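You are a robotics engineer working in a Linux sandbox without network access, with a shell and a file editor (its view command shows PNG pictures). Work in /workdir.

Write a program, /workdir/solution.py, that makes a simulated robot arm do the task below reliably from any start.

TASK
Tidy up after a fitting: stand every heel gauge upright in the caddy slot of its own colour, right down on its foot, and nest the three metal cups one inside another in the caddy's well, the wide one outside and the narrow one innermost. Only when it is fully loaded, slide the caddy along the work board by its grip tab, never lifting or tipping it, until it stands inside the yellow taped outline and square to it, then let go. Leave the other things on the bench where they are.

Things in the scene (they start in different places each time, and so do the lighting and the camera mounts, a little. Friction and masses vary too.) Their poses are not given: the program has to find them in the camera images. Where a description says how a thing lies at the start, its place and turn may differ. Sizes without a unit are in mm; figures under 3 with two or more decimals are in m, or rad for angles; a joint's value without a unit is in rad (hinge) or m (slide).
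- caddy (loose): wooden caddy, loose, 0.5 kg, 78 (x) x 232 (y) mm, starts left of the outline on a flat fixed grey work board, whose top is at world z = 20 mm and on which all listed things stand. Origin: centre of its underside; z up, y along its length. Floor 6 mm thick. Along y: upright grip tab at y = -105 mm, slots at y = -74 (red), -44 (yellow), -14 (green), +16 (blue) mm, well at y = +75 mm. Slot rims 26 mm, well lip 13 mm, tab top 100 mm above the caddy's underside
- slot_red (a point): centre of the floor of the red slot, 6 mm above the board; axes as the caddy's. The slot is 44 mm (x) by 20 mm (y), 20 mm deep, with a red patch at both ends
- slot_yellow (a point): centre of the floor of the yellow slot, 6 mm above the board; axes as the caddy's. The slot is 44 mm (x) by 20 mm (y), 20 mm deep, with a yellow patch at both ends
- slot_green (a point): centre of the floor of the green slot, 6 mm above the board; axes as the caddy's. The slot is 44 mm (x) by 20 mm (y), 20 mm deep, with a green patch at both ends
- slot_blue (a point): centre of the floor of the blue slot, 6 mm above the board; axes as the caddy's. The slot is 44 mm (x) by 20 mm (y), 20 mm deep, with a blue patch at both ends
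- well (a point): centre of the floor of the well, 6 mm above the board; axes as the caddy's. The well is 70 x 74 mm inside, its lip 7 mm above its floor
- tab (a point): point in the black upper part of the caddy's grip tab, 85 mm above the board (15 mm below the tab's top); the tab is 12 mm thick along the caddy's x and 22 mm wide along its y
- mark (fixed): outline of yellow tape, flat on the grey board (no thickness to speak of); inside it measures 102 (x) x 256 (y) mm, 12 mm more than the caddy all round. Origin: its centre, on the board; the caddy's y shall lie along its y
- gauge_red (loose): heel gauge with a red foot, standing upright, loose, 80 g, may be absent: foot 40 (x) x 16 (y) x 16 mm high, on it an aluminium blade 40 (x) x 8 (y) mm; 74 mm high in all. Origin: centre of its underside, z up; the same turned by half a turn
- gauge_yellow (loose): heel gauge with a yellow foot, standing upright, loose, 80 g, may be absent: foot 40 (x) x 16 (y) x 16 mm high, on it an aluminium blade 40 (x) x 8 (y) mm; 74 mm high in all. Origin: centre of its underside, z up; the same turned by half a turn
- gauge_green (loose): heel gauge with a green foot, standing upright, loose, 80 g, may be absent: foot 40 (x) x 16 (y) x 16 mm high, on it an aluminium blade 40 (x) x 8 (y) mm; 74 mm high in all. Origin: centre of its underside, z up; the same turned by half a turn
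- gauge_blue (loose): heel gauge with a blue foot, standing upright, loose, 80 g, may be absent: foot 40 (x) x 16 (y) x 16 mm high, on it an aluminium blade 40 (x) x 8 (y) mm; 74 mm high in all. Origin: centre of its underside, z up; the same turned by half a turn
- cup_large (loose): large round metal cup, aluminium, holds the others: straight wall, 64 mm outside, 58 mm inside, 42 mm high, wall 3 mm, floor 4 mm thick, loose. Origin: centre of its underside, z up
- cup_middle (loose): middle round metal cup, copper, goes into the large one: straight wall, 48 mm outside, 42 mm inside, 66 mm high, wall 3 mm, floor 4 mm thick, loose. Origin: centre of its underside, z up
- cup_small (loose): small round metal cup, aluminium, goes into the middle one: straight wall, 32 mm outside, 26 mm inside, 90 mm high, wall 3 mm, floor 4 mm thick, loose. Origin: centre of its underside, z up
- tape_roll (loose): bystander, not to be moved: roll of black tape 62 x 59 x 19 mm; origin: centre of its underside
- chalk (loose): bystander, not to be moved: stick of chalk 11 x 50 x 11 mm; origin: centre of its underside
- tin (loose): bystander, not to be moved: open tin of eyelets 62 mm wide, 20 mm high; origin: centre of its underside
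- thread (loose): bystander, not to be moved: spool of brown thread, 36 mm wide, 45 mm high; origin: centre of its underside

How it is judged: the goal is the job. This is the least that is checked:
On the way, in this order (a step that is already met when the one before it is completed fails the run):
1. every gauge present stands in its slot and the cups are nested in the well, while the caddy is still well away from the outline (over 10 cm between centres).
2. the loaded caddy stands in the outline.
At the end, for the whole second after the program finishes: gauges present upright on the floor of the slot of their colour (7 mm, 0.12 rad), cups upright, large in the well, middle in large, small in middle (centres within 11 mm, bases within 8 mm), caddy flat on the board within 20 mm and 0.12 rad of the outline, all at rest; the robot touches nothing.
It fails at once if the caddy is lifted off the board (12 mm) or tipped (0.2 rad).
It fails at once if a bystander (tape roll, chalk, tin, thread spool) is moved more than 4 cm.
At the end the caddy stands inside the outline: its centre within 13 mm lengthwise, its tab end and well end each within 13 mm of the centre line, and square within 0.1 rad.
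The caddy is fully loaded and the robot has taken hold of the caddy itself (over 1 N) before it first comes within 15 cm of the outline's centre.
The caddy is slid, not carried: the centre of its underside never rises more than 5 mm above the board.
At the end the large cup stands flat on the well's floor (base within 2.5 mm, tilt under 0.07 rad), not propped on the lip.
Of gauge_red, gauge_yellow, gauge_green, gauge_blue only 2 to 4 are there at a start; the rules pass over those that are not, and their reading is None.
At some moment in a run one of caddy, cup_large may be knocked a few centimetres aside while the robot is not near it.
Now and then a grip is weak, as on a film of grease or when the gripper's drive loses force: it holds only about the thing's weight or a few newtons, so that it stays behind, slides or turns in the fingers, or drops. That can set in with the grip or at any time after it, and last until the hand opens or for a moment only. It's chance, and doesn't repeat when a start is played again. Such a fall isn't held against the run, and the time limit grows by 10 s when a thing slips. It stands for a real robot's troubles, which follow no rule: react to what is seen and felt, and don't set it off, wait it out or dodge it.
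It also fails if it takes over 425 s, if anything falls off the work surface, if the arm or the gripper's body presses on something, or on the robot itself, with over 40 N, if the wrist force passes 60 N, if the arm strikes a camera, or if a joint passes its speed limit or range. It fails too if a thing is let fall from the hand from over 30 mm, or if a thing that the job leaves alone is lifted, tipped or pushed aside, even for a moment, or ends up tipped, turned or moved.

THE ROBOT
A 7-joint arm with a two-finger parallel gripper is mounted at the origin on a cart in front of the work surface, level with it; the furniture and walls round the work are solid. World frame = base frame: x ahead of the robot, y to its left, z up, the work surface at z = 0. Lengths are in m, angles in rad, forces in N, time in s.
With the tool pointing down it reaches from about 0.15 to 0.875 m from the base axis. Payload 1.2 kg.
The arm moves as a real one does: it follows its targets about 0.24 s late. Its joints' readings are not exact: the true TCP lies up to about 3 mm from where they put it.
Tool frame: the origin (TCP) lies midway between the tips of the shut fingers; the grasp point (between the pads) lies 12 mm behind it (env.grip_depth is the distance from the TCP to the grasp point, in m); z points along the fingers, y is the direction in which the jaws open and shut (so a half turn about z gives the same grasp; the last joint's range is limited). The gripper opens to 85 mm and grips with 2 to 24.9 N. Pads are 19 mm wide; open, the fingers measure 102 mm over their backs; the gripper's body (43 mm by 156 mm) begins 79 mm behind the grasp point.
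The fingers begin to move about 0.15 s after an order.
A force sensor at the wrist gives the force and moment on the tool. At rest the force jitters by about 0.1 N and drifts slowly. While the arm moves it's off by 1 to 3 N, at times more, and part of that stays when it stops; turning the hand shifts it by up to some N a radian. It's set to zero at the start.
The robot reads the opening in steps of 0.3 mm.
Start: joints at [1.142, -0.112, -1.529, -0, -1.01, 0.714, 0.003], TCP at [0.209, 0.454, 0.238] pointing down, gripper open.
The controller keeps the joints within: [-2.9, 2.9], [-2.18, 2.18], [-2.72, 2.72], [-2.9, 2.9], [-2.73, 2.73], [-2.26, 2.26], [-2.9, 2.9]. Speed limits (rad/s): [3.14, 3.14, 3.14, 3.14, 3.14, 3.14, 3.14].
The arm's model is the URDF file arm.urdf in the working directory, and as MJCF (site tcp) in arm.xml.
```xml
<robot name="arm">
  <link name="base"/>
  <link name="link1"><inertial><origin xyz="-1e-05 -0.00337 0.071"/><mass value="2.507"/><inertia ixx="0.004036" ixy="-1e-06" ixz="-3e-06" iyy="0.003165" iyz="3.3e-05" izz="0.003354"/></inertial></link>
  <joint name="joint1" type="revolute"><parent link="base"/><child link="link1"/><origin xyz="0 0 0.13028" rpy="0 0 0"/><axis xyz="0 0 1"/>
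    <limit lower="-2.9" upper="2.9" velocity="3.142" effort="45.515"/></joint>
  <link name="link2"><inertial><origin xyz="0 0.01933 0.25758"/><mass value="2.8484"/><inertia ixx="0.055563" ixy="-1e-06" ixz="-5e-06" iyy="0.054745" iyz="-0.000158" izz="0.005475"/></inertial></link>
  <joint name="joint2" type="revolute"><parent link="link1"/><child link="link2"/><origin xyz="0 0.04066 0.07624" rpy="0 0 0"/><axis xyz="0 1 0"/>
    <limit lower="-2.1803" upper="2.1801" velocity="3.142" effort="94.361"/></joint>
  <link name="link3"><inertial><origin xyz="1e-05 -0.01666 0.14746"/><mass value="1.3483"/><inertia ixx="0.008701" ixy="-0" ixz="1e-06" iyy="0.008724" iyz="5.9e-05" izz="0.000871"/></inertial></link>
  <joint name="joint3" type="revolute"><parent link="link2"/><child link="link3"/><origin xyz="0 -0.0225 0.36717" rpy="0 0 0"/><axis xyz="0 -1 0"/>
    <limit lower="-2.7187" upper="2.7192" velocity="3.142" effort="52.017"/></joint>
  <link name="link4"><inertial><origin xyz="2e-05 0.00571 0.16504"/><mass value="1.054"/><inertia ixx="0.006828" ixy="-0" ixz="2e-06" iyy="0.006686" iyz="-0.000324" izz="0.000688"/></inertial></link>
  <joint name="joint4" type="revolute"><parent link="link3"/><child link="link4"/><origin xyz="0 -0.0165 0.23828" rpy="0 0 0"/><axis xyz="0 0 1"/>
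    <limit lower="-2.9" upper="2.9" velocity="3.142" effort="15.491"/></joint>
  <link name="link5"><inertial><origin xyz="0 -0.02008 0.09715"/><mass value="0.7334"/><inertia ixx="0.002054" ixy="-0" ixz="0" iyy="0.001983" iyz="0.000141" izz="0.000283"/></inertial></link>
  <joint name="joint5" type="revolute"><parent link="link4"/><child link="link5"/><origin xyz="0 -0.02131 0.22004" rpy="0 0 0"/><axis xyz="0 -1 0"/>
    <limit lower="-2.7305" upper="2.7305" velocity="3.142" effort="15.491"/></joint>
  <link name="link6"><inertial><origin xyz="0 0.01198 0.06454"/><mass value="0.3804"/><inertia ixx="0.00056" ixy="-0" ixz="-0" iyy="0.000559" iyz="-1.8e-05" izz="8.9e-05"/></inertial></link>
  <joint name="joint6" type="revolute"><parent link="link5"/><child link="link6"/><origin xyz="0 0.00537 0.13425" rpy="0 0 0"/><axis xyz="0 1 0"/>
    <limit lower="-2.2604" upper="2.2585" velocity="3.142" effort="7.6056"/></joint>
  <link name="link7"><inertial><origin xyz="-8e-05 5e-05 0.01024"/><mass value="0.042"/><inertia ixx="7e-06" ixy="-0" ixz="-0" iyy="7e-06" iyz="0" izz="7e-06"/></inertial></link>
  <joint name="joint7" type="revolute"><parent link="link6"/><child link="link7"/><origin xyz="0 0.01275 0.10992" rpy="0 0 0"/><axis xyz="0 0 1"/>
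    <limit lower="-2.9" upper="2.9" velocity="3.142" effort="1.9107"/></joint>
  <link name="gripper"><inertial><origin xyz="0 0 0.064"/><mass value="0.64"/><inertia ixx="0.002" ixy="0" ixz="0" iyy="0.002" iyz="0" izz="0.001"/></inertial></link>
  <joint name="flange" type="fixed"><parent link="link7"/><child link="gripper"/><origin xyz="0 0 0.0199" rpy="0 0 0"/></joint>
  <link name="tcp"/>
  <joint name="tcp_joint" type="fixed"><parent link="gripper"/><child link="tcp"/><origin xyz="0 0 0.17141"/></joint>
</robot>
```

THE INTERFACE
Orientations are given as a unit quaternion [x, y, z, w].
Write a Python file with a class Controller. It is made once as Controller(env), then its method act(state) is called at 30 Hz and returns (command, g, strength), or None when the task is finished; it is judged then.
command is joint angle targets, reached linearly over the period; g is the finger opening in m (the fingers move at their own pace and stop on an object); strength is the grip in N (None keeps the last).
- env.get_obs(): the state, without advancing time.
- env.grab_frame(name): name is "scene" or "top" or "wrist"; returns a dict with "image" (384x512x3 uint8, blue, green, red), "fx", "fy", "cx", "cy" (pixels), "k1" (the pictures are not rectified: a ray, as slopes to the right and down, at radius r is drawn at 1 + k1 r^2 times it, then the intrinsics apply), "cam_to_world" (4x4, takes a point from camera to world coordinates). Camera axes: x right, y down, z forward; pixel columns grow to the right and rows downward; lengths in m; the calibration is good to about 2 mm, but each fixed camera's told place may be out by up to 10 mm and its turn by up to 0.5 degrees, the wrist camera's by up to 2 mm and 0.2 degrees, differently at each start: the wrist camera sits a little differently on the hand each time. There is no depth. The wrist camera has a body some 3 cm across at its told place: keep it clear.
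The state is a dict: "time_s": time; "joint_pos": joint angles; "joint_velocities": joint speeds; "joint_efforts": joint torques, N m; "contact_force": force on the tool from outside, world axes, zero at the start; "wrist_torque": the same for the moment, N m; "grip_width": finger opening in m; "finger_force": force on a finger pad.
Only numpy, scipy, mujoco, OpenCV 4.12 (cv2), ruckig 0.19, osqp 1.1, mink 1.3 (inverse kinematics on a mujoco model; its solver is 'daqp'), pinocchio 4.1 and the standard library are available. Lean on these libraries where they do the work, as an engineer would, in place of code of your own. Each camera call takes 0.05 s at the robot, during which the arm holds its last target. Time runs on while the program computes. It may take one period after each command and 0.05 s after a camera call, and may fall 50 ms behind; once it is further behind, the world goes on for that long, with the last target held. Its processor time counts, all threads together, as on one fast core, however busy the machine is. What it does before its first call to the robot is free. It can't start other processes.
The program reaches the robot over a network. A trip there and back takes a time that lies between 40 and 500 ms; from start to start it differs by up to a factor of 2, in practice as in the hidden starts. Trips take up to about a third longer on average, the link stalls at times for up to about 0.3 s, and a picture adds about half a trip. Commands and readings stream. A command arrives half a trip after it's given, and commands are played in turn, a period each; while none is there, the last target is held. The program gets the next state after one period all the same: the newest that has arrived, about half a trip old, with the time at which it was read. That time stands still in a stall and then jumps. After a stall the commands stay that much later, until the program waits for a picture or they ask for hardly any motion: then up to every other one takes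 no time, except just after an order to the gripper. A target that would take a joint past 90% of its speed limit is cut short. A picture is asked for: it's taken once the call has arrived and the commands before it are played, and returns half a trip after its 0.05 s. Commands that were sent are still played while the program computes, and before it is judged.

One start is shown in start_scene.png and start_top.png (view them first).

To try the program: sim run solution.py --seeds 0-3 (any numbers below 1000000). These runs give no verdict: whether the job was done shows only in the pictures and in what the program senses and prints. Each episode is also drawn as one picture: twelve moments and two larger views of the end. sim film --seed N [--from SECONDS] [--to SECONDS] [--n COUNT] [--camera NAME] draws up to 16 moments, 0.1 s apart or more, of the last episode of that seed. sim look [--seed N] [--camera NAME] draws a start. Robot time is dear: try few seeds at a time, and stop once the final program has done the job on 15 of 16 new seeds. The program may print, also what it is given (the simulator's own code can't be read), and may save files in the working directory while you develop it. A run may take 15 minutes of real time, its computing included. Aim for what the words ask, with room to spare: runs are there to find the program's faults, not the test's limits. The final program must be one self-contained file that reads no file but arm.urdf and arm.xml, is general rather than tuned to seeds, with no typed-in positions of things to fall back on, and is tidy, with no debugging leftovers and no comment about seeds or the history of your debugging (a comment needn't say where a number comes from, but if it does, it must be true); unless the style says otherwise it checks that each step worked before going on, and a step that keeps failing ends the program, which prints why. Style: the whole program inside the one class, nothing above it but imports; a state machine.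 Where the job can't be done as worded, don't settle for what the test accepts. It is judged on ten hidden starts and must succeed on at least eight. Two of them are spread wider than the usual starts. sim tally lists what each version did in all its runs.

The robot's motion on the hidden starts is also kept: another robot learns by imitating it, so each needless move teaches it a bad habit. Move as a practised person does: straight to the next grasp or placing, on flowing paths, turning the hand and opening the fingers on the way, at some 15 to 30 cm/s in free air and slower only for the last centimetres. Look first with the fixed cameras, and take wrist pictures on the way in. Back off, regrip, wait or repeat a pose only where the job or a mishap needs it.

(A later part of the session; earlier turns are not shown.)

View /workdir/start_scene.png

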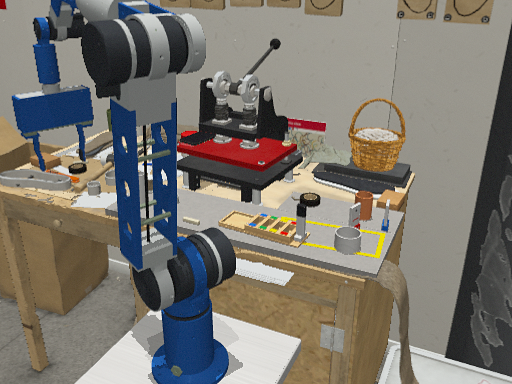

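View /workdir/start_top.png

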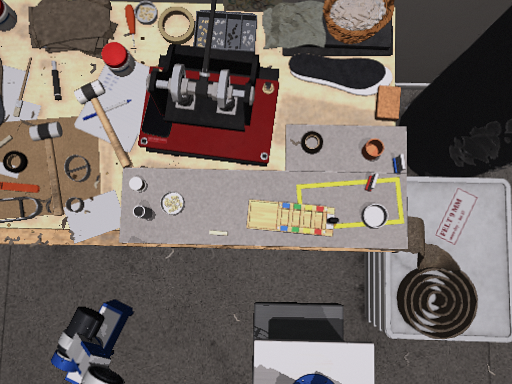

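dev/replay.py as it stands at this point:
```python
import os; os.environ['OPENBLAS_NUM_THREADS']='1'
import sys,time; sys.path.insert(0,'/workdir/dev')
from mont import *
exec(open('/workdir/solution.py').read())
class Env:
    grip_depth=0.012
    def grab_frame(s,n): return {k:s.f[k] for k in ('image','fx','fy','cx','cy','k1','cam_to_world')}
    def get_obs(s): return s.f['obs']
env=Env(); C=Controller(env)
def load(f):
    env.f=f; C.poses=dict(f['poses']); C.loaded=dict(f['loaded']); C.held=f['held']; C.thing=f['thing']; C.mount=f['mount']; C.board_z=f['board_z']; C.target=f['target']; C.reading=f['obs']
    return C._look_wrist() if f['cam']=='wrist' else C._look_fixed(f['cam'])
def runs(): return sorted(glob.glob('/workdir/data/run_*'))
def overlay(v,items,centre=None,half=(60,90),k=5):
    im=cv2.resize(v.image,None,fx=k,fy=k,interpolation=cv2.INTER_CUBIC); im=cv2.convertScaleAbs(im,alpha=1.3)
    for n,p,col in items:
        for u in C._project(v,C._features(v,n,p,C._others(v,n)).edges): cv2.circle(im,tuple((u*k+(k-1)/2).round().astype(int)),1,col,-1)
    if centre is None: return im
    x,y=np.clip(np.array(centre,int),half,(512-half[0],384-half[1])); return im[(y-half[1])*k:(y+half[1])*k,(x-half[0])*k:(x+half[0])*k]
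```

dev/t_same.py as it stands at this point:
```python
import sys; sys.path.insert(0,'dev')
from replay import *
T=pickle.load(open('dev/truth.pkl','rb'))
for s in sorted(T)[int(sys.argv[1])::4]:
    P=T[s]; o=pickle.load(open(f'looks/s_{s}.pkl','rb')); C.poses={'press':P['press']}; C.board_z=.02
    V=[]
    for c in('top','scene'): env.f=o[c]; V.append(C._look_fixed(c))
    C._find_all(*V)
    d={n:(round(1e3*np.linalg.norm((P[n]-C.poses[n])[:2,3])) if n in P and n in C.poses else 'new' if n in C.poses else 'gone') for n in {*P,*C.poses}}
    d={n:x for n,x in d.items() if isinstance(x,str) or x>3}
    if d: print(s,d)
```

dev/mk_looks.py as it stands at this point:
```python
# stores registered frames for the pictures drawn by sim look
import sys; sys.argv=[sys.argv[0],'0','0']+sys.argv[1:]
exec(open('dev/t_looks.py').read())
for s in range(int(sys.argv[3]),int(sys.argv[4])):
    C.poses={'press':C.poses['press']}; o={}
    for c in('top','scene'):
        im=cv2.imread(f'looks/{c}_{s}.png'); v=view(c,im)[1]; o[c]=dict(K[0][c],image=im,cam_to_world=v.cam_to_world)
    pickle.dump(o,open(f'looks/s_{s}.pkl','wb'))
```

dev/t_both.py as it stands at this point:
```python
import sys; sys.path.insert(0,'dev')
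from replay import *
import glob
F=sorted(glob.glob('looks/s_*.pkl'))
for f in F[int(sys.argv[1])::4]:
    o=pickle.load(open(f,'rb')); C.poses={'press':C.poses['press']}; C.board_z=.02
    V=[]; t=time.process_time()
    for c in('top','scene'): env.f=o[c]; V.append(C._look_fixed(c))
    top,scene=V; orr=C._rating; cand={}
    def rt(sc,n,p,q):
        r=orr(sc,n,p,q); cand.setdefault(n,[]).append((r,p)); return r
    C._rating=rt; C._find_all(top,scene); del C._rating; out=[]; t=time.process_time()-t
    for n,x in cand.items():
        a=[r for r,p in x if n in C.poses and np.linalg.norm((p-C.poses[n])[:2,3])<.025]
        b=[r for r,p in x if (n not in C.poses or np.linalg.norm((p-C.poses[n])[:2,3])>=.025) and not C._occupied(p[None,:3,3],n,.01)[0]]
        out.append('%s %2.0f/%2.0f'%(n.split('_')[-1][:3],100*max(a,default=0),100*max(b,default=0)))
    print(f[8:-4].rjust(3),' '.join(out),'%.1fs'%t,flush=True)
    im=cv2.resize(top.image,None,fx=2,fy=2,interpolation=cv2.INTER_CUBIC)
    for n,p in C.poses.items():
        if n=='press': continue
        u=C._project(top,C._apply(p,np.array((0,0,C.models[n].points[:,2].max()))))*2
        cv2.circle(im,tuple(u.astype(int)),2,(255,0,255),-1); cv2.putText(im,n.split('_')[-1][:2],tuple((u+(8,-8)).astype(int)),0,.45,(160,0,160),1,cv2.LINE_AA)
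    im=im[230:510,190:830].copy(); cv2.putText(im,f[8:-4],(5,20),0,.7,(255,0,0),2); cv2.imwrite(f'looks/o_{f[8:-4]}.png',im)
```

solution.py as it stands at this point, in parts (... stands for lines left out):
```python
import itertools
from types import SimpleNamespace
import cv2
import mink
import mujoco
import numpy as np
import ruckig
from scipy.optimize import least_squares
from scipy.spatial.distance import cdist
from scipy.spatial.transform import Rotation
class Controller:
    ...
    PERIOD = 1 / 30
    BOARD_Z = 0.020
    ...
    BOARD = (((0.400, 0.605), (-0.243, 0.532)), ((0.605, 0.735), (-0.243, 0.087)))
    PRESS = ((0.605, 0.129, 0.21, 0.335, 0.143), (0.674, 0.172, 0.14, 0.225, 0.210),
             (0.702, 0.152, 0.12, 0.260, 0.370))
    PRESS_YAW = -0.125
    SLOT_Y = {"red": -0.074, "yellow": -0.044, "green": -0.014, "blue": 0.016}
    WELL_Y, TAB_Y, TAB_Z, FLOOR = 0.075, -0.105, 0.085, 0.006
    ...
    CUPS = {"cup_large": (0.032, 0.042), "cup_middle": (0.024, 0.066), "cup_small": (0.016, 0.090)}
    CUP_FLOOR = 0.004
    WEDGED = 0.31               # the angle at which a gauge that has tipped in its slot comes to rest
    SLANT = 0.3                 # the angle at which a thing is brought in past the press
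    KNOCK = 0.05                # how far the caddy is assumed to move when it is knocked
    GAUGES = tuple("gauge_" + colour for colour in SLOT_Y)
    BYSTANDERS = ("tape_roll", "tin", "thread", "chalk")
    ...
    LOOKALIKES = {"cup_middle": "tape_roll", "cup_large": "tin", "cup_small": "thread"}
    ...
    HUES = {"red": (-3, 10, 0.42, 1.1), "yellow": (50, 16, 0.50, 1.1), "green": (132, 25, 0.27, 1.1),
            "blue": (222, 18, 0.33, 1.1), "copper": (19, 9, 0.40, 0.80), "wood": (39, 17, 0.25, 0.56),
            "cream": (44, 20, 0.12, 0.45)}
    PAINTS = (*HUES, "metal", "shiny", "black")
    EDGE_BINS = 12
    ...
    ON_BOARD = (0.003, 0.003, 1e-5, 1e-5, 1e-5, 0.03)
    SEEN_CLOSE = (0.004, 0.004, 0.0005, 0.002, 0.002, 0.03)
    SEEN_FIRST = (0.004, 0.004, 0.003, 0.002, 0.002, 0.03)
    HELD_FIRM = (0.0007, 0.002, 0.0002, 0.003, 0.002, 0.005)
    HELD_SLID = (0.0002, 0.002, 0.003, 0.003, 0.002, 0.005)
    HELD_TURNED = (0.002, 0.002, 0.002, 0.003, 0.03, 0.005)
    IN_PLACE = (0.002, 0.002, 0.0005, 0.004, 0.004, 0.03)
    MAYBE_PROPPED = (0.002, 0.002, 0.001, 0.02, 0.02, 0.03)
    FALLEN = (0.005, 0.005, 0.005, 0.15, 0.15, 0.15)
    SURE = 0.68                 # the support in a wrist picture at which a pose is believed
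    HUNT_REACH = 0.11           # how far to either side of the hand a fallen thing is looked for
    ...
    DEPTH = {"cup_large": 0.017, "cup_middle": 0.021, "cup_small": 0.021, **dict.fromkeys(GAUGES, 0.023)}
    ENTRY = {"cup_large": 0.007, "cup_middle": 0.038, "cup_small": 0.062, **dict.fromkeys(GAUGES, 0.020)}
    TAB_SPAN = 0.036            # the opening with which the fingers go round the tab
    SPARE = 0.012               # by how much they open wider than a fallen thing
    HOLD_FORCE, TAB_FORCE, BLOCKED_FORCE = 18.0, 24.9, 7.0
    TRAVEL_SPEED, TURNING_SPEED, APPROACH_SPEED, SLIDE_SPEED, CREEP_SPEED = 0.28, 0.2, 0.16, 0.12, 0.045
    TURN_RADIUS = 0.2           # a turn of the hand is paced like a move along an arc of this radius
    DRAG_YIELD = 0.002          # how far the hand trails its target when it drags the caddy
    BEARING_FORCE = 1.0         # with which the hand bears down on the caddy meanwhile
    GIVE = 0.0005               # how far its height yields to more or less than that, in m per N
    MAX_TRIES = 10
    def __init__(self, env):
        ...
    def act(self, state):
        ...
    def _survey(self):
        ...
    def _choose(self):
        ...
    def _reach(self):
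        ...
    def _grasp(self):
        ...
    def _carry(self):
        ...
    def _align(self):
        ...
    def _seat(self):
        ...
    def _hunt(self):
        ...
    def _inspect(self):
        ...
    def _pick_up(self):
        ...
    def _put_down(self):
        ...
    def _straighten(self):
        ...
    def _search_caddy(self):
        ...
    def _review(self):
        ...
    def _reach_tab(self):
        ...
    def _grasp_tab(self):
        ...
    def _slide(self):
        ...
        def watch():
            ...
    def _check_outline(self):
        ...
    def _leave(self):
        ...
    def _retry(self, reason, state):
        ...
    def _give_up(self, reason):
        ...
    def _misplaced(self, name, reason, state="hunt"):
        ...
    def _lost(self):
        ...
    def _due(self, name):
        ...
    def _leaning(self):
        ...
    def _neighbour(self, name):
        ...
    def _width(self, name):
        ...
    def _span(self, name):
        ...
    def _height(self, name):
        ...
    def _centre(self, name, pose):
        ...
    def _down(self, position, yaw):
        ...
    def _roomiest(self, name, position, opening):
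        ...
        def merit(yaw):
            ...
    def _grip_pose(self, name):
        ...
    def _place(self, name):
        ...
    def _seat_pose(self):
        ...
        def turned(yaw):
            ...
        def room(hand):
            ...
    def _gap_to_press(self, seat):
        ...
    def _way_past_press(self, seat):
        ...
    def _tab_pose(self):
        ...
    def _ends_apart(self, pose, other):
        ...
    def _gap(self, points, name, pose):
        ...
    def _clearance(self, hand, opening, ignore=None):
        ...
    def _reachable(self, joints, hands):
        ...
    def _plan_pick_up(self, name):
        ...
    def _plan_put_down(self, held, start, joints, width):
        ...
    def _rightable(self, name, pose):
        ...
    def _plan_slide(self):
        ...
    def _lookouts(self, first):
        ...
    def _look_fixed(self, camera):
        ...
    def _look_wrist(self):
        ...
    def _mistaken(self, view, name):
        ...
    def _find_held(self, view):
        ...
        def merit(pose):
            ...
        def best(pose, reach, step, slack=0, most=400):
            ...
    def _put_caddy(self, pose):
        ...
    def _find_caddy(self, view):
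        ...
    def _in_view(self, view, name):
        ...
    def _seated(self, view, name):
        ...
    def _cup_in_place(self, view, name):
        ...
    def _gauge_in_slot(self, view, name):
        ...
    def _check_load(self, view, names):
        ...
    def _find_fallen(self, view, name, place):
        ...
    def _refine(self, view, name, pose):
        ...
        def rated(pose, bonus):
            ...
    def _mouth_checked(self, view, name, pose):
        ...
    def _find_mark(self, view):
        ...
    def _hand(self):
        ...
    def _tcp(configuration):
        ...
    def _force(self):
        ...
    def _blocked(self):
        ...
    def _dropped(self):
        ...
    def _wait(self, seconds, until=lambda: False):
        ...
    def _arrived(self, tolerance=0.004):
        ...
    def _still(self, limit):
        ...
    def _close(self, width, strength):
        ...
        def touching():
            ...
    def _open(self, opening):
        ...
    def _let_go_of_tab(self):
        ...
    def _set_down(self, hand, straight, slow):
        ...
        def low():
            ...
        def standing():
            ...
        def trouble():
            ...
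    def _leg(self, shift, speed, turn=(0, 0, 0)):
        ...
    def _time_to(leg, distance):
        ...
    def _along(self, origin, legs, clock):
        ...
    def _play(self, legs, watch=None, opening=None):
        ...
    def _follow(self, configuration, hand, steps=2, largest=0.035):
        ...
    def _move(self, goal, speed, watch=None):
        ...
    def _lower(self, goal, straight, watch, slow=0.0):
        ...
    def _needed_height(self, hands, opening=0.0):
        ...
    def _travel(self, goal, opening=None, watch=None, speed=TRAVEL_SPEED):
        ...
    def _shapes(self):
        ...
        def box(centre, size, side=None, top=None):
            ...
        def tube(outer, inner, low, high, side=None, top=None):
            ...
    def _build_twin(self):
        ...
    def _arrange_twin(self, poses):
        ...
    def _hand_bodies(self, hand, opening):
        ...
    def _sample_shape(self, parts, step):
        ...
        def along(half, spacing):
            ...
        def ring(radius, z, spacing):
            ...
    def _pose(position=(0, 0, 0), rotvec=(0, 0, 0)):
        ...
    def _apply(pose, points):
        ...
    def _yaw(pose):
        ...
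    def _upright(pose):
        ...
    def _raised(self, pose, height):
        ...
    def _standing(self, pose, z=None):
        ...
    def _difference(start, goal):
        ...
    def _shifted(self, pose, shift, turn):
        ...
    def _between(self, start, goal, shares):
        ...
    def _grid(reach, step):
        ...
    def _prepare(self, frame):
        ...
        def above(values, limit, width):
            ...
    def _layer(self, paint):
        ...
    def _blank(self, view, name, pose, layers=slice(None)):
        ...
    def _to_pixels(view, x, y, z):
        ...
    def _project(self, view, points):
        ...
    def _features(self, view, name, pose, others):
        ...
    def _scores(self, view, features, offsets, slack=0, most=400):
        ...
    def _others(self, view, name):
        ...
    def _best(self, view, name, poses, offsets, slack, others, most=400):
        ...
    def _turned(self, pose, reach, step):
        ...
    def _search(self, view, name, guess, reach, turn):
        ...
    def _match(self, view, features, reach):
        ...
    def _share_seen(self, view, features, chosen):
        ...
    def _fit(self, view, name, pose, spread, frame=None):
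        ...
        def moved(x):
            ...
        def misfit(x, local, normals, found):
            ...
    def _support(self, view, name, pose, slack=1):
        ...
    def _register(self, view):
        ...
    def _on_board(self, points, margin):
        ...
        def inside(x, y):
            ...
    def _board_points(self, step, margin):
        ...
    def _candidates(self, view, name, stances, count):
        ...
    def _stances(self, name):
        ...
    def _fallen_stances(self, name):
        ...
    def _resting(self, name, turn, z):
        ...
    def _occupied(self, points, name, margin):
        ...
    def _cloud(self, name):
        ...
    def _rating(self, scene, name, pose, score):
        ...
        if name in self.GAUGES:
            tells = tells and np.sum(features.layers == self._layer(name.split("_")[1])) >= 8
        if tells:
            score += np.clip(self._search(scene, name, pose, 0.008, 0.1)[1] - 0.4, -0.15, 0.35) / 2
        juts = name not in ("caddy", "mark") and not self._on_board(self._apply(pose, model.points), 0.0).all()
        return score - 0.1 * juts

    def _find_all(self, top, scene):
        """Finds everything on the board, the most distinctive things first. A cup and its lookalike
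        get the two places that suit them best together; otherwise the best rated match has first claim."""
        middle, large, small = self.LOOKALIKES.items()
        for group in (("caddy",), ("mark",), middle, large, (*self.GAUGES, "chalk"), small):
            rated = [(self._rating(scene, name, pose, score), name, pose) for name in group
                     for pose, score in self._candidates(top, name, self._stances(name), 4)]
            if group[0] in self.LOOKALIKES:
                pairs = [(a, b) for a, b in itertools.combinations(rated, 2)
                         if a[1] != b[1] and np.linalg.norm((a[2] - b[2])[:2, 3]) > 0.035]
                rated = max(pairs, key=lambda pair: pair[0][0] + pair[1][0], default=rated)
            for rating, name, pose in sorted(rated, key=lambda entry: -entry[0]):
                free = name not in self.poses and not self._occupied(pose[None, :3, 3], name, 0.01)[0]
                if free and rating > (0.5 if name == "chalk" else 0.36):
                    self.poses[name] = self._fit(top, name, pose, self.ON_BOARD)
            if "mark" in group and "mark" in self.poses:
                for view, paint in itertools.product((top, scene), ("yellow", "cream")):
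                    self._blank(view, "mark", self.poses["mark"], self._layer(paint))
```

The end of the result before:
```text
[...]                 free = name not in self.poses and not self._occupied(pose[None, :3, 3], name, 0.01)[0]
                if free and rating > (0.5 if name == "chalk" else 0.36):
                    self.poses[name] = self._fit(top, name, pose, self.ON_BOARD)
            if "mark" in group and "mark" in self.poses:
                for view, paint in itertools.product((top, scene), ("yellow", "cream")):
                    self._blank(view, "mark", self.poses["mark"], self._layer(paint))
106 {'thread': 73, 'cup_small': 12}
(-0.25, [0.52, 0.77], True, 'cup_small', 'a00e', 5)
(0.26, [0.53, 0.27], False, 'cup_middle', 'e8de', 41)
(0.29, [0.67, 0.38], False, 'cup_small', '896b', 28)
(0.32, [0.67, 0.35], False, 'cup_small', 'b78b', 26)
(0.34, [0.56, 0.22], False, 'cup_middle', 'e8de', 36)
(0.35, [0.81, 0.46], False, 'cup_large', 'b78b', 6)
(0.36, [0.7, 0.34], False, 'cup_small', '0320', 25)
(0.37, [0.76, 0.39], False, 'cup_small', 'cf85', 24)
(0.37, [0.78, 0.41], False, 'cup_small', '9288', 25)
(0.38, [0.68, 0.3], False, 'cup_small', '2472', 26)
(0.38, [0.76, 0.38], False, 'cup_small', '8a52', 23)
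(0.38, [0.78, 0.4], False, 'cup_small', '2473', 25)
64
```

```bash
cd /workdir && cat > dev/t_thr.py <<'E'
import sys; sys.path.insert(0,'dev')
from replay import *
T=pickle.load(open('dev/truth.pkl','rb'))
import copy
variants={'shiny':('shiny',None),'metal':('metal',None),'shiny+black':('shiny','black'),'metal+black':('metal','black'),'black':(None,'black')}
M={}
for k,(t,sd) in variants.items():
    sh=copy.deepcopy(C.shapes['thread']); sh[0].top=t; sh[1].side=sd; M[k]=C._sample_shape(sh,.004)
R={}
for s in sorted(T)[int(sys.argv[1])::4]:
    P=T[s]; o=pickle.load(open(f'looks/s_{s}.pkl','rb')); C.poses={'press':P['press']}; C.board_z=.02
    V=[]
    for c in('top','scene'): env.f=o[c]; V.append(C._look_fixed(c))
    top,scene=V
    C.poses={n:p for n,p in P.items() if n not in('thread','cup_small')}
    for k in M:
        C.models['thread']=M[k]
        try: c=[(C._rating(scene,'thread',p,q),p) for p,q in C._candidates(top,'thread',C._stances('thread'),4)]
        except ZeroDivisionError: continue
        d=lambda p,n:np.linalg.norm((p-P[n])[:2,3])<.025
        R.setdefault(k,[]).append((s,max([r for r,p in c if d(p,'thread')],default=0),max([r for r,p in c if d(p,'cup_small')],default=0),max([r for r,p in c if not d(p,'thread') and not d(p,'cup_small')],default=0)))
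pickle.dump(R,open(f'/tmp/thr{sys.argv[1]}.pkl','wb'))
E
(for a in 0 1 2 3; do python dev/t_thr.py $a & done; wait); python - <<'E'
import pickle
R={}
for a in range(4):
    for k,v in pickle.load(open(f'/tmp/thr{a}.pkl','rb')).items(): R.setdefault(k,[]).extend(v)
for k,v in R.items():
    print(k,len(v)); print('   junk',[(s,round(float(t),2),round(float(j),2)) for s,t,c,j in sorted(v,key=lambda e:e[1]-e[3])[:5]]); print('   cup ',[(s,round(float(t),2),round(float(c),2)) for s,t,c,j in sorted(v,key=lambda e:e[1]-e[2])[:5]])
E
```

```text
shiny 94
   junk [('106', 0.0, 0.38), ('316', 0.75, 0.57), ('307', 0.53, 0.31), ('318', 0.55, 0.34), ('371', 0.74, 0.49)]
   cup  [('106', 0.0, 0.49), ('359', 0.83, 0.65), ('318', 0.55, 0.35), ('307', 0.53, 0.31), ('343', 0.78, 0.56)]
metal 94
   junk [('311', 0.77, 0.82), ('330', 0.76, 0.76), ('300', 0.74, 0.72), ('348', 0.74, 0.72), ('350', 0.72, 0.69)]
   cup  [('307', 0.62, 0.73), ('333', 0.73, 0.81), ('375', 0.71, 0.78), ('302', 0.72, 0.78), ('305', 0.75, 0.8)]
shiny+black 94
   junk [('358', 0.0, 0.47), ('307', 0.0, 0.39), ('354', 0.0, 0.28), ('20', 0.0, 0.23), ('365', 0.21, 0.24)]
   cup  [('354', 0.0, 0.2), ('307', 0.0, 0.2), ('365', 0.21, 0.3), ('8', 0.33, 0.33), ('20', 0.0, 0.0)]
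metal+black 94
   junk [('362', 0.0, 0.58), ('376', 0.0, 0.56), ('358', 0.0, 0.52), ('8', 0.0, 0.52), ('106', 0.0, 0.49)]
   cup  [('365', 0.21, 0.52), ('333', 0.49, 0.68), ('308', 0.61, 0.64), ('20', 0.0, 0.0), ('354', 0.0, 0.0)]
black 94
   junk [('333', 0.0, 0.59), ('362', 0.0, 0.57), ('358', 0.0, 0.51), ('8', 0.0, 0.51), ('106', 0.0, 0.48)]
   cup  [('333', 0.0, 0.67), ('365', 0.12, 0.52), ('308', 0.58, 0.63), ('20', 0.0, 0.0), ('354', 0.0, 0.0)]
```

```bash
cd /workdir && cat > dev/t_pair3.py <<'E'
import sys; sys.path.insert(0,'dev')
from replay import *
import itertools
T=pickle.load(open('dev/truth.pkl','rb')); R={}
for s in sorted(T)[int(sys.argv[1])::4]:
    P=T[s]; o=pickle.load(open(f'looks/s_{s}.pkl','rb')); C.poses={'press':P['press']}; C.board_z=.02
    V=[]
    for c in('top','scene'): env.f=o[c]; V.append(C._look_fixed(c))
    top,scene=V
    order=['press','caddy','mark','cup_middle','tape_roll','cup_large','tin',*C.GAUGES,'chalk','cup_small','thread']
    for a,b in C.LOOKALIKES.items():
        C.poses={n:P[n] for n in order[:order.index(a)] if n in P}; t=time.process_time()
        places=[p for n in (a,b) for p,_ in C._candidates(top,n,C._stances(n),4)]
        rows=[]
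        for p in places:
            r=[C._search(top,n,p,.015,0) for n in (a,b)]
            rows.append(([C._rating(scene,n,*x) for n,x in zip((a,b),r)],[x[0][:2,3] for x in r]))
        R.setdefault(a,[]).append((s,rows,P[a][:2,3],P[b][:2,3],time.process_time()-t))
pickle.dump(R,open(f'/tmp/pp{sys.argv[1]}.pkl','wb'))
E
(for a in 0 1 2 3; do python dev/t_pair3.py $a & done; wait); python - <<'E'
import pickle,numpy as np,itertools
R={}
for a in range(4):
    for k,v in pickle.load(open(f'/tmp/pp{a}.pkl','rb')).items(): R.setdefault(k,[]).extend(v)
n=np.linalg.norm
for k,v in R.items():
  print(k,np.mean([x[-1] for x in v]))
  for lam in (0,.3,.5):
    out=[]
    for s,rows,A,B,_ in v:
        good=bad=0
        for (r,p),(q,u) in itertools.permutations(rows,2):
            if n(p[0]-u[1])<.035: continue
            x=r[0]+q[1]+lam*(r[1]+q[0])
            if n(p[0]-A)<.025 and n(u[1]-B)<.025: good=max(good,x)
            else: bad=max(bad,x)
        out.append((round(float(good-bad),2),s))
    print('  ',lam,sorted(out)[:6])
E
```

```text
cup_middle 0.08690162826595745
   0 [(0.39, '23'), (0.39, '319'), (0.4, '317'), (0.4, '373'), (0.41, '20'), (0.42, '357')]
   0.3 [(0.39, '317'), (0.39, '319'), (0.4, '370'), (0.41, '20'), (0.41, '373'), (0.42, '23')]
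   0.5 [(0.39, '317'), (0.39, '334'), (0.39, '370'), (0.4, '20'), (0.4, '319'), (0.41, '301')]
cup_large 0.08630139264893616
   0 [(0.07, '378'), (0.11, '11'), (0.18, '376'), (0.22, '20'), (0.23, '308'), (0.23, '317')]
   0.3 [(0.1, '378'), (0.12, '11'), (0.17, '376'), (0.22, '20'), (0.25, '302'), (0.25, '310')]
   0.5 [(0.12, '11'), (0.12, '378'), (0.16, '376'), (0.22, '302'), (0.22, '310'), (0.23, '20')]
cup_small 0.07761467742553194
   0 [(-0.01, '318'), (0.02, '106'), (0.17, '348'), (0.18, '307'), (0.18, '330'), (0.18, '368')]
   0.3 [(0.03, '318'), (0.07, '106'), (0.12, '339'), (0.16, '371'), (0.17, '330'), (0.19, '331')]
   0.5 [(0.05, '106'), (0.05, '318'), (0.07, '339'), (0.14, '331'), (0.14, '368'), (0.15, '343')]
```

```bash
cd /workdir && python - <<'E'
exec(open('dev/ed.py').read())
between('''    def _find_all(self, top, scene):''','''            for rating, name, pose in sorted(rated''','''    def _tell_apart(self, top, scene, pair, places):
        """Shares the places out between a cup and its lookalike, as (rating, name, pose) for each.
        A real thing also resembles the other of the two, which a chance match seldom does."""
        def merit(choice):
            first, second = ratings[list(choice)]
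            return first[0] + second[1] + 0.3 * (first[1] + second[0])

        found = [[self._search(top, name, place, 0.015, 0) for name in pair] for place in places]
        ratings = np.array([[self._rating(scene, name, *match) for name, match in zip(pair, row)] for row in found])
        apart = cdist(*([row[k][0][:2, 3] for row in found] for k in (0, 1))) > 0.035
        choice = max(np.argwhere(apart), key=merit)
        return [(ratings[i, k], pair[k], found[i][k][0]) for k, i in enumerate(choice)]

    def _find_all(self, top, scene):
        """Finds everything on the board, the most distinctive things first. Within a group the
        best rated match has first claim on a place."""
        middle, large, small = self.LOOKALIKES.items()
        for group in (("caddy",), ("mark",), middle, large, (*self.GAUGES, "chalk"), small):
            matches = [(name, pose, score) for name in group
                       for pose, score in self._candidates(top, name, self._stances(name), 4)]
            if group in (middle, large, small):
                rated = self._tell_apart(top, scene, group, [pose for _, pose, _ in matches])
            else:
                rated = [(self._rating(scene, name, pose, score), name, pose) for name, pose, score in matches]
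''')
save()
E
(for a in 0 1 2 3; do python dev/t_same.py $a & done; wait); awk 'length>120' solution.py
```

```text
106 {'thread': 11, 'cup_small': 12}
10 {'tin': 7}
339 {'chalk': 'new'}
347 {'tin': 16}
346 {'tin': 5}
301 {'cup_small': 7}
321 {'tin': 6}
373 {'tin': 6}
```

```bash
cd /workdir && python - <<'E'
import sys; sys.path.insert(0,'dev')
from replay import *
T=pickle.load(open('dev/truth.pkl','rb')); tiles=[]
for s,n in (('347','tin'),('10','tin'),('373','tin'),('321','tin'),('301','cup_small'),('106','thread')):
    P=T[s]; o=pickle.load(open(f'looks/s_{s}.pkl','rb')); C.poses={'press':P['press']}; C.board_z=.02
    V=[]
    for c in('top','scene'): env.f=o[c]; V.append(C._look_fixed(c))
    t=time.process_time(); C._find_all(*V); print(time.process_time()-t)
    tiles.append(overlay(V[0],[(n,P[n],(0,0,255)),(n,C.poses[n],(0,255,0))],C._project(V[0],P[n][:3,3]),(28,28),7))
cv2.imwrite('/tmp/a.png',np.vstack([np.hstack(tiles[:3]),np.hstack(tiles[3:])]))
E
```

View /tmp/a.png

```text
1.187194363
1.2124864840000003
1.1868062530000003
1.209594664
1.2166647719999997
1.1782752269999994
```

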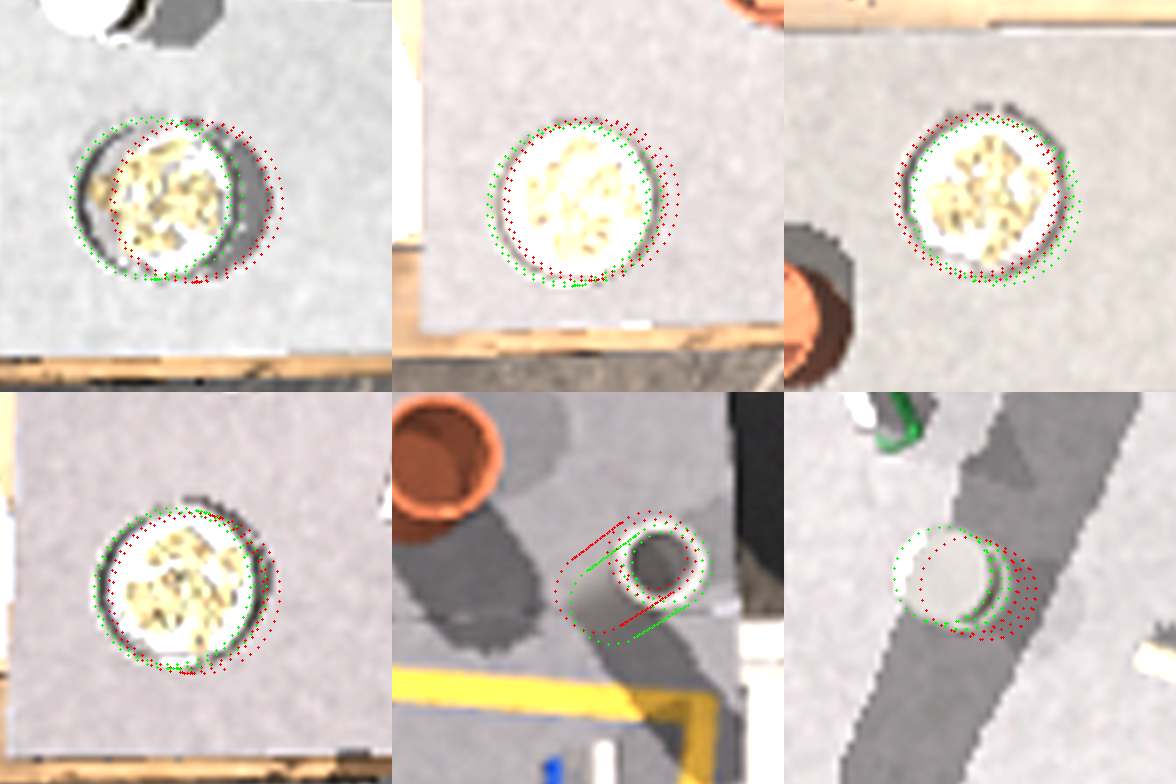

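```bash
cd /workdir && head -30 dev/t_looks.py; sim look --seed 400 --camera top; ls -la looks/top_300.png
```

```text
import sys; sys.path.insert(0,'dev')
from replay import *
import glob
K=[pickle.load(open(f,'rb')) for f in sorted(glob.glob('data/s_*.pkl'))]
def view(c,im):
    base=C._prepare(dict(K[0][c],image=im)); best=None
    for o in K:
        v=SimpleNamespace(**vars(base)); v.cam_to_world=o[c]['cam_to_world']; v.eye=v.cam_to_world[:3,3]; v.from_world=np.linalg.inv(v.cam_to_world)
        C._register(v); C._register(v); s=C._support(v,'board',np.eye(4),0)
        if best is None or s>best[0]: best=s,v
    return best
rows=[]
for s in range(int(sys.argv[1]),int(sys.argv[2])):
    C.poses={'press':C.poses['press']}; C.board_z=.02; C.loaded={}
    (a,top),(b,scene)=[view(c,cv2.imread(f'looks/{c}_{s}.png')) for c in('top','scene')]
    sc={}; oc=C._candidates; osr=C._search; cand={}
    def cd(v,n,st,k):
        r=oc(v,n,st,k); cand[n]=r; return r
    C._candidates=cd; C._find_all(top,scene); del C._candidates
    out=[]
    for n,r in cand.items():
        if n in C.GAUGES:
            P=dict(C.poses); [C.poses.pop(g,None) for g in C.GAUGES]
            x=sorted((max(q,(q+C._search(scene,n,p,.008,.1)[1])/2) for p,q in r),reverse=True); C.poses=P
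            out.append('%s%s %.2f/%.2f'%(n[6],'*' if n in C.poses else ' ',x[0],x[1]))
        else: out.append('%s %.2f'%(n.replace('cup_','')[:3],r[0][1]))
    print(s,'%.2f %.2f'%(a,b),' '.join(out),(C.poses['caddy'][:2,3]*1e3).round(),flush=True)
    im=overlay(top,[(n,p,(255,0,255)) for n,p in C.poses.items() if n!='press'],None,k=3); cv2.imwrite(f'looks/o_{s}.png',im[330:800,270:1220])
picture: /workdir/pics/look_216.png
-rw-r--r-- 1 agent agent 320423 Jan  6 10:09 looks/top_300.png
```

```bash
cd /workdir && for s in $(seq 400 459); do for c in top scene; do p=$(sim look --seed $s --camera $c | sed 's/picture: //'); mv $p looks/${c}_$s.png; done; done; python -c "
import cv2; print(cv2.imread('looks/top_400.png').shape, cv2.imread('looks/top_300.png').shape)"; (for a in 400 415 430 445; do python dev/mk_looks.py $a $((a+15)) & done; wait); sed -i "s#F=sorted(glob.glob('looks/s_\*.pkl'))#F=sorted(glob.glob(sys.argv[2] if len(sys.argv)>2 else 'looks/s_*.pkl'))#" dev/t_both.py; (for a in 0 1 2 3; do python dev/t_both.py $a 'looks/s_4??.pkl' > /tmp/b$a.txt & done; wait); cat /tmp/b?.txt | sort
```

```text
(384, 512, 3) (384, 512, 3)
400 cad 78/24 mar 102/71 mid 78/-2 rol 79/11 lar 86/ 0 tin 76/ 0 red  0/ 0 yel  0/22 gre 68/17 blu 66/ 0 cha 76/37 sma 76/31 thr 80/18 1.5s
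401 cad 67/22 mar 99/61 mid 89/-0 rol 87/10 lar 75/28 tin 65/ 7 red 78/ 0 yel  0/23 gre  0/ 0 blu 69/ 0 cha 70/33 sma 79/24 thr 78/20 1.6s
402 cad 77/17 mar 85/44 mid 71/ 0 rol 71/ 0 lar 62/27 tin 60/ 0 red 71/ 0 yel 60/22 gre 67/32 blu 83/19 cha 68/29 sma 70/30 thr 76/20 1.5s
403 cad 67/14 mar 94/49 mid 83/ 0 rol 90/ 0 lar 77/20 tin 59/ 0 red 74/23 yel 61/27 gre 85/23 blu 61/ 0 cha  0/47 sma 70/25 thr 77/21 1.6s
404 cad 77/27 mar 102/74 mid 87/ 0 rol 92/ 7 lar 67/29 tin 70/25 red  0/ 0 yel  0/28 gre 57/ 0 blu 75/15 cha 76/35 sma 73/44 thr 75/20 1.5s
405 cad 73/15 mar 93/60 mid 87/ 0 rol 87/ 0 lar 83/18 tin 69/ 8 red 76/24 yel 54/15 gre 75/24 blu 76/21 cha 63/ 0 sma 63/37 thr 77/22 1.6s
406 cad 74/22 mar 91/56 mid 90/ 0 rol 91/ 0 lar 80/ 0 tin 69/ 0 red 77/24 yel 58/24 gre  0/ 0 blu 80/ 0 cha 66/23 sma 85/30 thr 77/22 1.5s
407 cad 74/20 mar 101/66 mid 91/-0 rol 76/ 9 lar 74/30 tin 62/ 0 red 54/ 0 yel 54/21 gre 55/ 0 blu  0/ 6 cha 53/35 sma 75/22 thr 77/20 1.5s
408 cad 82/23 mar 104/73 mid 94/-8 rol 70/ 0 lar 85/27 tin 68/ 1 red 78/ 0 yel  0/20 gre  0/ 0 blu 76/ 0 cha 73/31 sma 63/34 thr 78/43 1.5s
409 cad 86/25 mar 101/68 mid 94/ 0 rol 91/ 0 lar 66/35 tin 71/ 8 red 74/ 0 yel 75/19 gre 76/22 blu 63/ 0 cha 70/37 sma 87/41 thr 75/41 1.5s
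410 cad 82/23 mar 89/62 mid 91/ 0 rol 77/ 0 lar 75/25 tin 75/12 red 70/22 yel 73/22 gre 73/ 0 blu 66/20 cha 51/31 sma 79/23 thr 75/21 1.5s
411 cad 77/22 mar 104/79 mid 86/ 0 rol 82/ 0 lar 70/41 tin 66/11 red  0/23 yel 68/30 gre  0/23 blu 73/44 cha 60/32 sma 66/42 thr 73/40 1.5s
412 cad 77/27 mar 79/51 mid 78/ 0 rol 76/ 0 lar 73/ 0 tin 64/ 0 red 70/ 0 yel 44/24 gre 71/ 0 blu 72/ 0 cha 62/33 sma 76/28 thr 74/11 1.5s
413 cad 80/20 mar 94/54 mid 72/ 0 rol 88/ 0 lar 77/22 tin 73/12 red 66/ 0 yel 58/23 gre  0/ 7 blu 70/ 0 cha 78/26 sma 72/44 thr 74/19 1.5s
414 cad 72/22 mar 97/66 mid 73/12 rol 76/ 0 lar 71/29 tin 73/27 red 78/ 0 yel 52/20 gre 74/18 blu 71/21 cha 53/39 sma 79/46 thr 69/34 1.5s
415 cad 81/24 mar 95/72 mid 86/ 0 rol 87/ 4 lar 86/31 tin 72/35 red  0/ 0 yel  0/23 gre 70/18 blu 59/ 0 cha 78/36 sma 84/14 thr 77/ 5 1.5s
416 cad 76/24 mar 107/86 mid 91/ 0 rol 84/ 0 lar 69/24 tin 66/ 0 red 53/ 0 yel 75/20 gre  0/ 0 blu  0/ 0 cha 69/52 sma 80/28 thr 76/18 1.5s
417 cad 84/19 mar 94/59 mid 87/ 0 rol 84/ 0 lar 88/41 tin 72/14 red  0/ 0 yel 56/26 gre  0/ 0 blu 56/ 0 cha 59/ 0 sma 73/39 thr 77/34 1.5s
418 cad 78/22 mar 86/43 mid 83/18 rol 90/ 4 lar 83/24 tin 73/21 red 78/ 0 yel 73/18 gre 59/ 0 blu 53/ 0 cha 64/34 sma 73/33 thr 77/27 1.4s
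419 cad 84/14 mar 106/63 mid 82/-1 rol 69/12 lar 86/32 tin 66/ 3 red 71/ 0 yel  0/19 gre 63/ 0 blu 59/11 cha 75/41 sma 74/50 thr 78/53 1.5s
420 cad 90/25 mar 103/70 mid 89/ 0 rol 77/ 0 lar 83/ 0 tin 65/ 0 red 80/ 0 yel 77/21 gre 83/ 0 blu 73/ 0 cha 75/20 sma 61/37 thr 78/16 1.5s
421 cad 77/22 mar 109/61 mid 91/ 0 rol 91/ 0 lar 77/ 0 tin 63/ 0 red  0/ 0 yel  0/19 gre 71/ 0 blu 75/ 0 cha 60/23 sma 73/34 thr 77/26 1.5s
422 cad 74/24 mar 101/67 mid 91/ 0 rol 86/ 0 lar 67/28 tin 70/ 6 red 73/12 yel 56/26 gre 74/13 blu 72/ 0 cha 68/35 sma 80/38 thr 76/21 1.5s
423 cad 76/14 mar 100/66 mid 79/ 0 rol 67/ 0 lar 66/18 tin 79/ 4 red  0/ 0 yel  0/21 gre 78/ 0 blu 74/24 cha 68/ 7 sma 78/28 thr 78/ 8 1.5s
424 cad 77/34 mar 97/49 mid 88/ 0 rol 77/ 0 lar 89/ 0 tin 68/27 red  0/ 0 yel 57/ 0 gre 67/21 blu 81/ 0 cha 71/34 sma 56/38 thr 76/30 1.4s
425 cad 78/26 mar 100/64 mid 72/32 rol 68/ 9 lar 75/42 tin 73/23 red 70/ 0 yel  0/22 gre 68/ 0 blu 75/38 cha 81/50 sma 78/38 thr 79/23 1.5s
426 cad 73/24 mar 103/66 mid 77/ 8 rol 79/24 lar 83/20 tin 88/ 0 red 79/20 yel 62/19 gre 55/ 0 blu 80/ 0 cha 75/ 0 sma 83/27 thr 77/23 1.5s
427 cad 84/26 mar 102/71 mid 92/ 0 rol 74/ 0 lar 83/32 tin 63/23 red 63/ 0 yel 61/18 gre 66/ 0 blu  0/ 0 cha 70/ 0 sma 79/49 thr 78/33 1.5s
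428 cad 78/26 mar 90/49 mid 90/31 rol 72/ 4 lar 90/31 tin 61/10 red 78/ 0 yel 75/29 gre 56/25 blu 81/19 cha 74/33 sma 78/41 thr 77/35 1.5s
429 cad 83/25 mar 95/67 mid 80/-7 rol 87/13 lar 84/33 tin 70/ 0 red 69/22 yel 67/19 gre 71/ 0 blu 76/22 cha 64/34 sma 76/22 thr 77/22 1.6s
430 cad 79/15 mar 96/54 mid 86/24 rol 80/ 3 lar 72/50 tin 62/13 red 78/ 0 yel 52/23 gre  0/20 blu  0/20 cha 65/31 sma 72/47 thr 81/36 1.5s
431 cad 76/23 mar 104/73 mid 93/ 0 rol 79/ 0 lar 68/32 tin 62/ 0 red 70/ 0 yel 68/ 0 gre 70/ 0 blu 64/ 0 cha 58/26 sma 80/27 thr 78/11 1.6s
432 cad 73/22 mar 101/75 mid 74/ 2 rol 73/12 lar 76/32 tin 68/ 6 red  0/ 0 yel 64/31 gre  0/ 0 blu 69/38 cha 63/42 sma 72/35 thr 74/25 1.4s
433 cad 84/23 mar 95/62 mid 76/-10 rol 83/12 lar 84/33 tin 68/ 8 red 56/ 0 yel  0/19 gre 67/ 0 blu 75/ 0 cha 69/39 sma 82/27 thr 75/19 1.5s
434 cad 84/32 mar 108/70 mid 90/ 0 rol 84/12 lar 71/29 tin 64/ 6 red 80/25 yel 57/25 gre  0/ 0 blu  0/ 0 cha 81/38 sma 77/40 thr 80/16 1.5s
435 cad 77/15 mar 101/64 mid 91/ 0 rol 91/ 0 lar 70/ 0 tin 77/20 red 67/ 0 yel 53/21 gre  0/ 0 blu  0/ 0 cha 68/33 sma 70/29 thr 75/10 1.5s
436 cad 76/21 mar 99/52 mid 82/ 0 rol 70/ 0 lar 70/ 0 tin 69/ 0 red 69/19 yel 58/18 gre  0/ 0 blu 68/14 cha 75/ 0 sma 72/30 thr 75/19 1.5s
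437 cad 65/18 mar 110/75 mid 85/ 0 rol 73/ 0 lar 82/22 tin 69/15 red  0/ 0 yel  0/20 gre 75/ 0 blu 78/ 0 cha 75/45 sma 78/28 thr 75/35 1.5s
438 cad 76/20 mar 103/72 mid 85/ 0 rol 84/ 0 lar 87/34 tin 63/20 red 58/ 0 yel 68/27 gre  0/ 0 blu  0/ 0 cha 60/34 sma 75/25 thr 73/29 1.5s
439 cad 78/26 mar 100/64 mid 88/18 rol 76/18 lar 87/ 0 tin 60/ 0 red 68/ 0 yel 61/24 gre  0/ 0 blu  0/ 0 cha 52/50 sma 75/22 thr 78/31 1.5s
440 cad 76/29 mar 107/75 mid 87/ 0 rol 90/ 0 lar 77/18 tin 67/14 red 69/ 0 yel  0/20 gre 75/16 blu  0/ 0 cha 52/34 sma 65/47 thr 77/22 1.5s
441 cad 82/25 mar 93/60 mid 87/12 rol 86/11 lar 83/47 tin 80/ 0 red  0/ 0 yel  0/26 gre 62/ 0 blu 74/23 cha 78/43 sma 81/33 thr 80/29 1.5s
442 cad 73/22 mar 86/60 mid 92/ 0 rol 82/ 0 lar 80/18 tin 64/ 3 red  0/ 0 yel 78/19 gre  0/ 0 blu 69/ 0 cha 71/33 sma 70/29 thr 77/25 1.5s
443 cad 71/24 mar 94/61 mid 86/ 0 rol 92/ 5 lar 85/32 tin 74/26 red 61/ 0 yel 53/21 gre 74/ 0 blu  0/ 0 cha 70/30 sma 75/28 thr 75/21 1.6s
444 cad 74/32 mar 97/64 mid 88/ 0 rol 82/ 0 lar 81/33 tin 63/16 red 76/ 0 yel 73/26 gre 70/ 0 blu 82/12 cha  0/36 sma 58/36 thr 74/32 1.5s
445 cad 77/40 mar 97/53 mid 90/ 0 rol 75/13 lar 78/24 tin 60/ 0 red 76/ 0 yel 77/19 gre 70/ 0 blu 66/25 cha 70/45 sma 67/55 thr 77/22 1.5s
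446 cad 83/24 mar 100/54 mid 89/ 4 rol 88/ 0 lar 66/ 0 tin 86/ 8 red 70/ 0 yel  0/24 gre 70/ 0 blu 74/27 cha 65/33 sma 76/15 thr 75/13 1.5s
447 cad 88/28 mar 96/57 mid 90/-3 rol 82/-1 lar 80/38 tin 69/31 red  0/ 0 yel 65/21 gre 55/16 blu  0/ 0 cha 61/43 sma 58/45 thr 79/57 1.5s
448 cad 77/21 mar 101/63 mid 91/ 8 rol 77/ 0 lar 81/28 tin 64/12 red 81/ 0 yel 67/21 gre 81/ 0 blu  0/ 0 cha 64/ 2 sma 86/26 thr 75/21 1.5s
449 cad 76/21 mar 100/58 mid 83/-7 rol 51/12 lar 79/23 tin 58/29 red 72/ 0 yel  0/23 gre 74/ 0 blu 72/ 0 cha 66/46 sma 79/23 thr 74/21 1.6s
450 cad 74/21 mar 110/75 mid 94/ 2 rol 78/23 lar 82/21 tin 78/18 red 75/ 0 yel 79/15 gre 62/ 0 blu 63/ 0 cha 76/35 sma 75/31 thr 78/25 1.6s
451 cad 76/25 mar 94/57 mid 85/ 0 rol 83/ 0 lar 83/33 tin 71/ 0 red  0/ 0 yel  0/24 gre 74/23 blu 77/ 0 cha 58/ 9 sma 77/37 thr 76/32 1.5s
452 cad 75/22 mar 88/52 mid 83/-10 rol 86/13 lar 72/28 tin 74/29 red 59/ 0 yel 55/21 gre 55/ 0 blu 67/23 cha 63/58 sma 82/34 thr 68/23 1.6s
453 cad 69/19 mar 108/65 mid 95/ 0 rol 75/ 0 lar 85/24 tin 71/25 red 72/ 0 yel 71/ 0 gre 58/21 blu  0/ 0 cha 62/52 sma 82/28 thr 75/16 1.5s
454 cad 79/21 mar 92/72 mid 83/ 0 rol 79/ 0 lar 67/32 tin 68/ 0 red 72/20 yel 68/ 0 gre 73/17 blu 73/ 0 cha 70/ 0 sma 69/31 thr 75/23 1.6s
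455 cad 80/26 mar 100/71 mid 92/15 rol 70/33 lar 78/52 tin 74/11 red 68/ 0 yel 65/24 gre  0/ 0 blu 75/ 0 cha 64/ 0 sma 79/32 thr 79/30 1.5s
456 cad 69/15 mar 95/64 mid 87/-8 rol 90/ 6 lar 79/21 tin 58/15 red  0/26 yel 66/27 gre  0/26 blu 74/ 0 cha  0/48 sma 62/34 thr 77/28 1.5s
457 cad 89/29 mar 84/54 mid 90/-7 rol 81/15 lar 57/36 tin 85/30 red 71/26 yel 70/27 gre  0/ 0 blu 72/ 0 cha 65/30 sma 61/47 thr 79/47 1.5s
458 cad 80/19 mar 94/69 mid 92/ 0 rol 78/17 lar 80/ 0 tin 66/ 0 red 67/ 0 yel 52/23 gre 81/ 0 blu 70/ 0 cha 61/ 0 sma 80/33 thr 79/14 1.5s
459 cad 87/25 mar 111/86 mid 90/ 9 rol 71/27 lar 74/44 tin 66/21 red  0/ 0 yel 73/ 0 gre 71/39 blu  0/ 0 cha 80/53 sma 83/52 thr 78/48 1.4s
```

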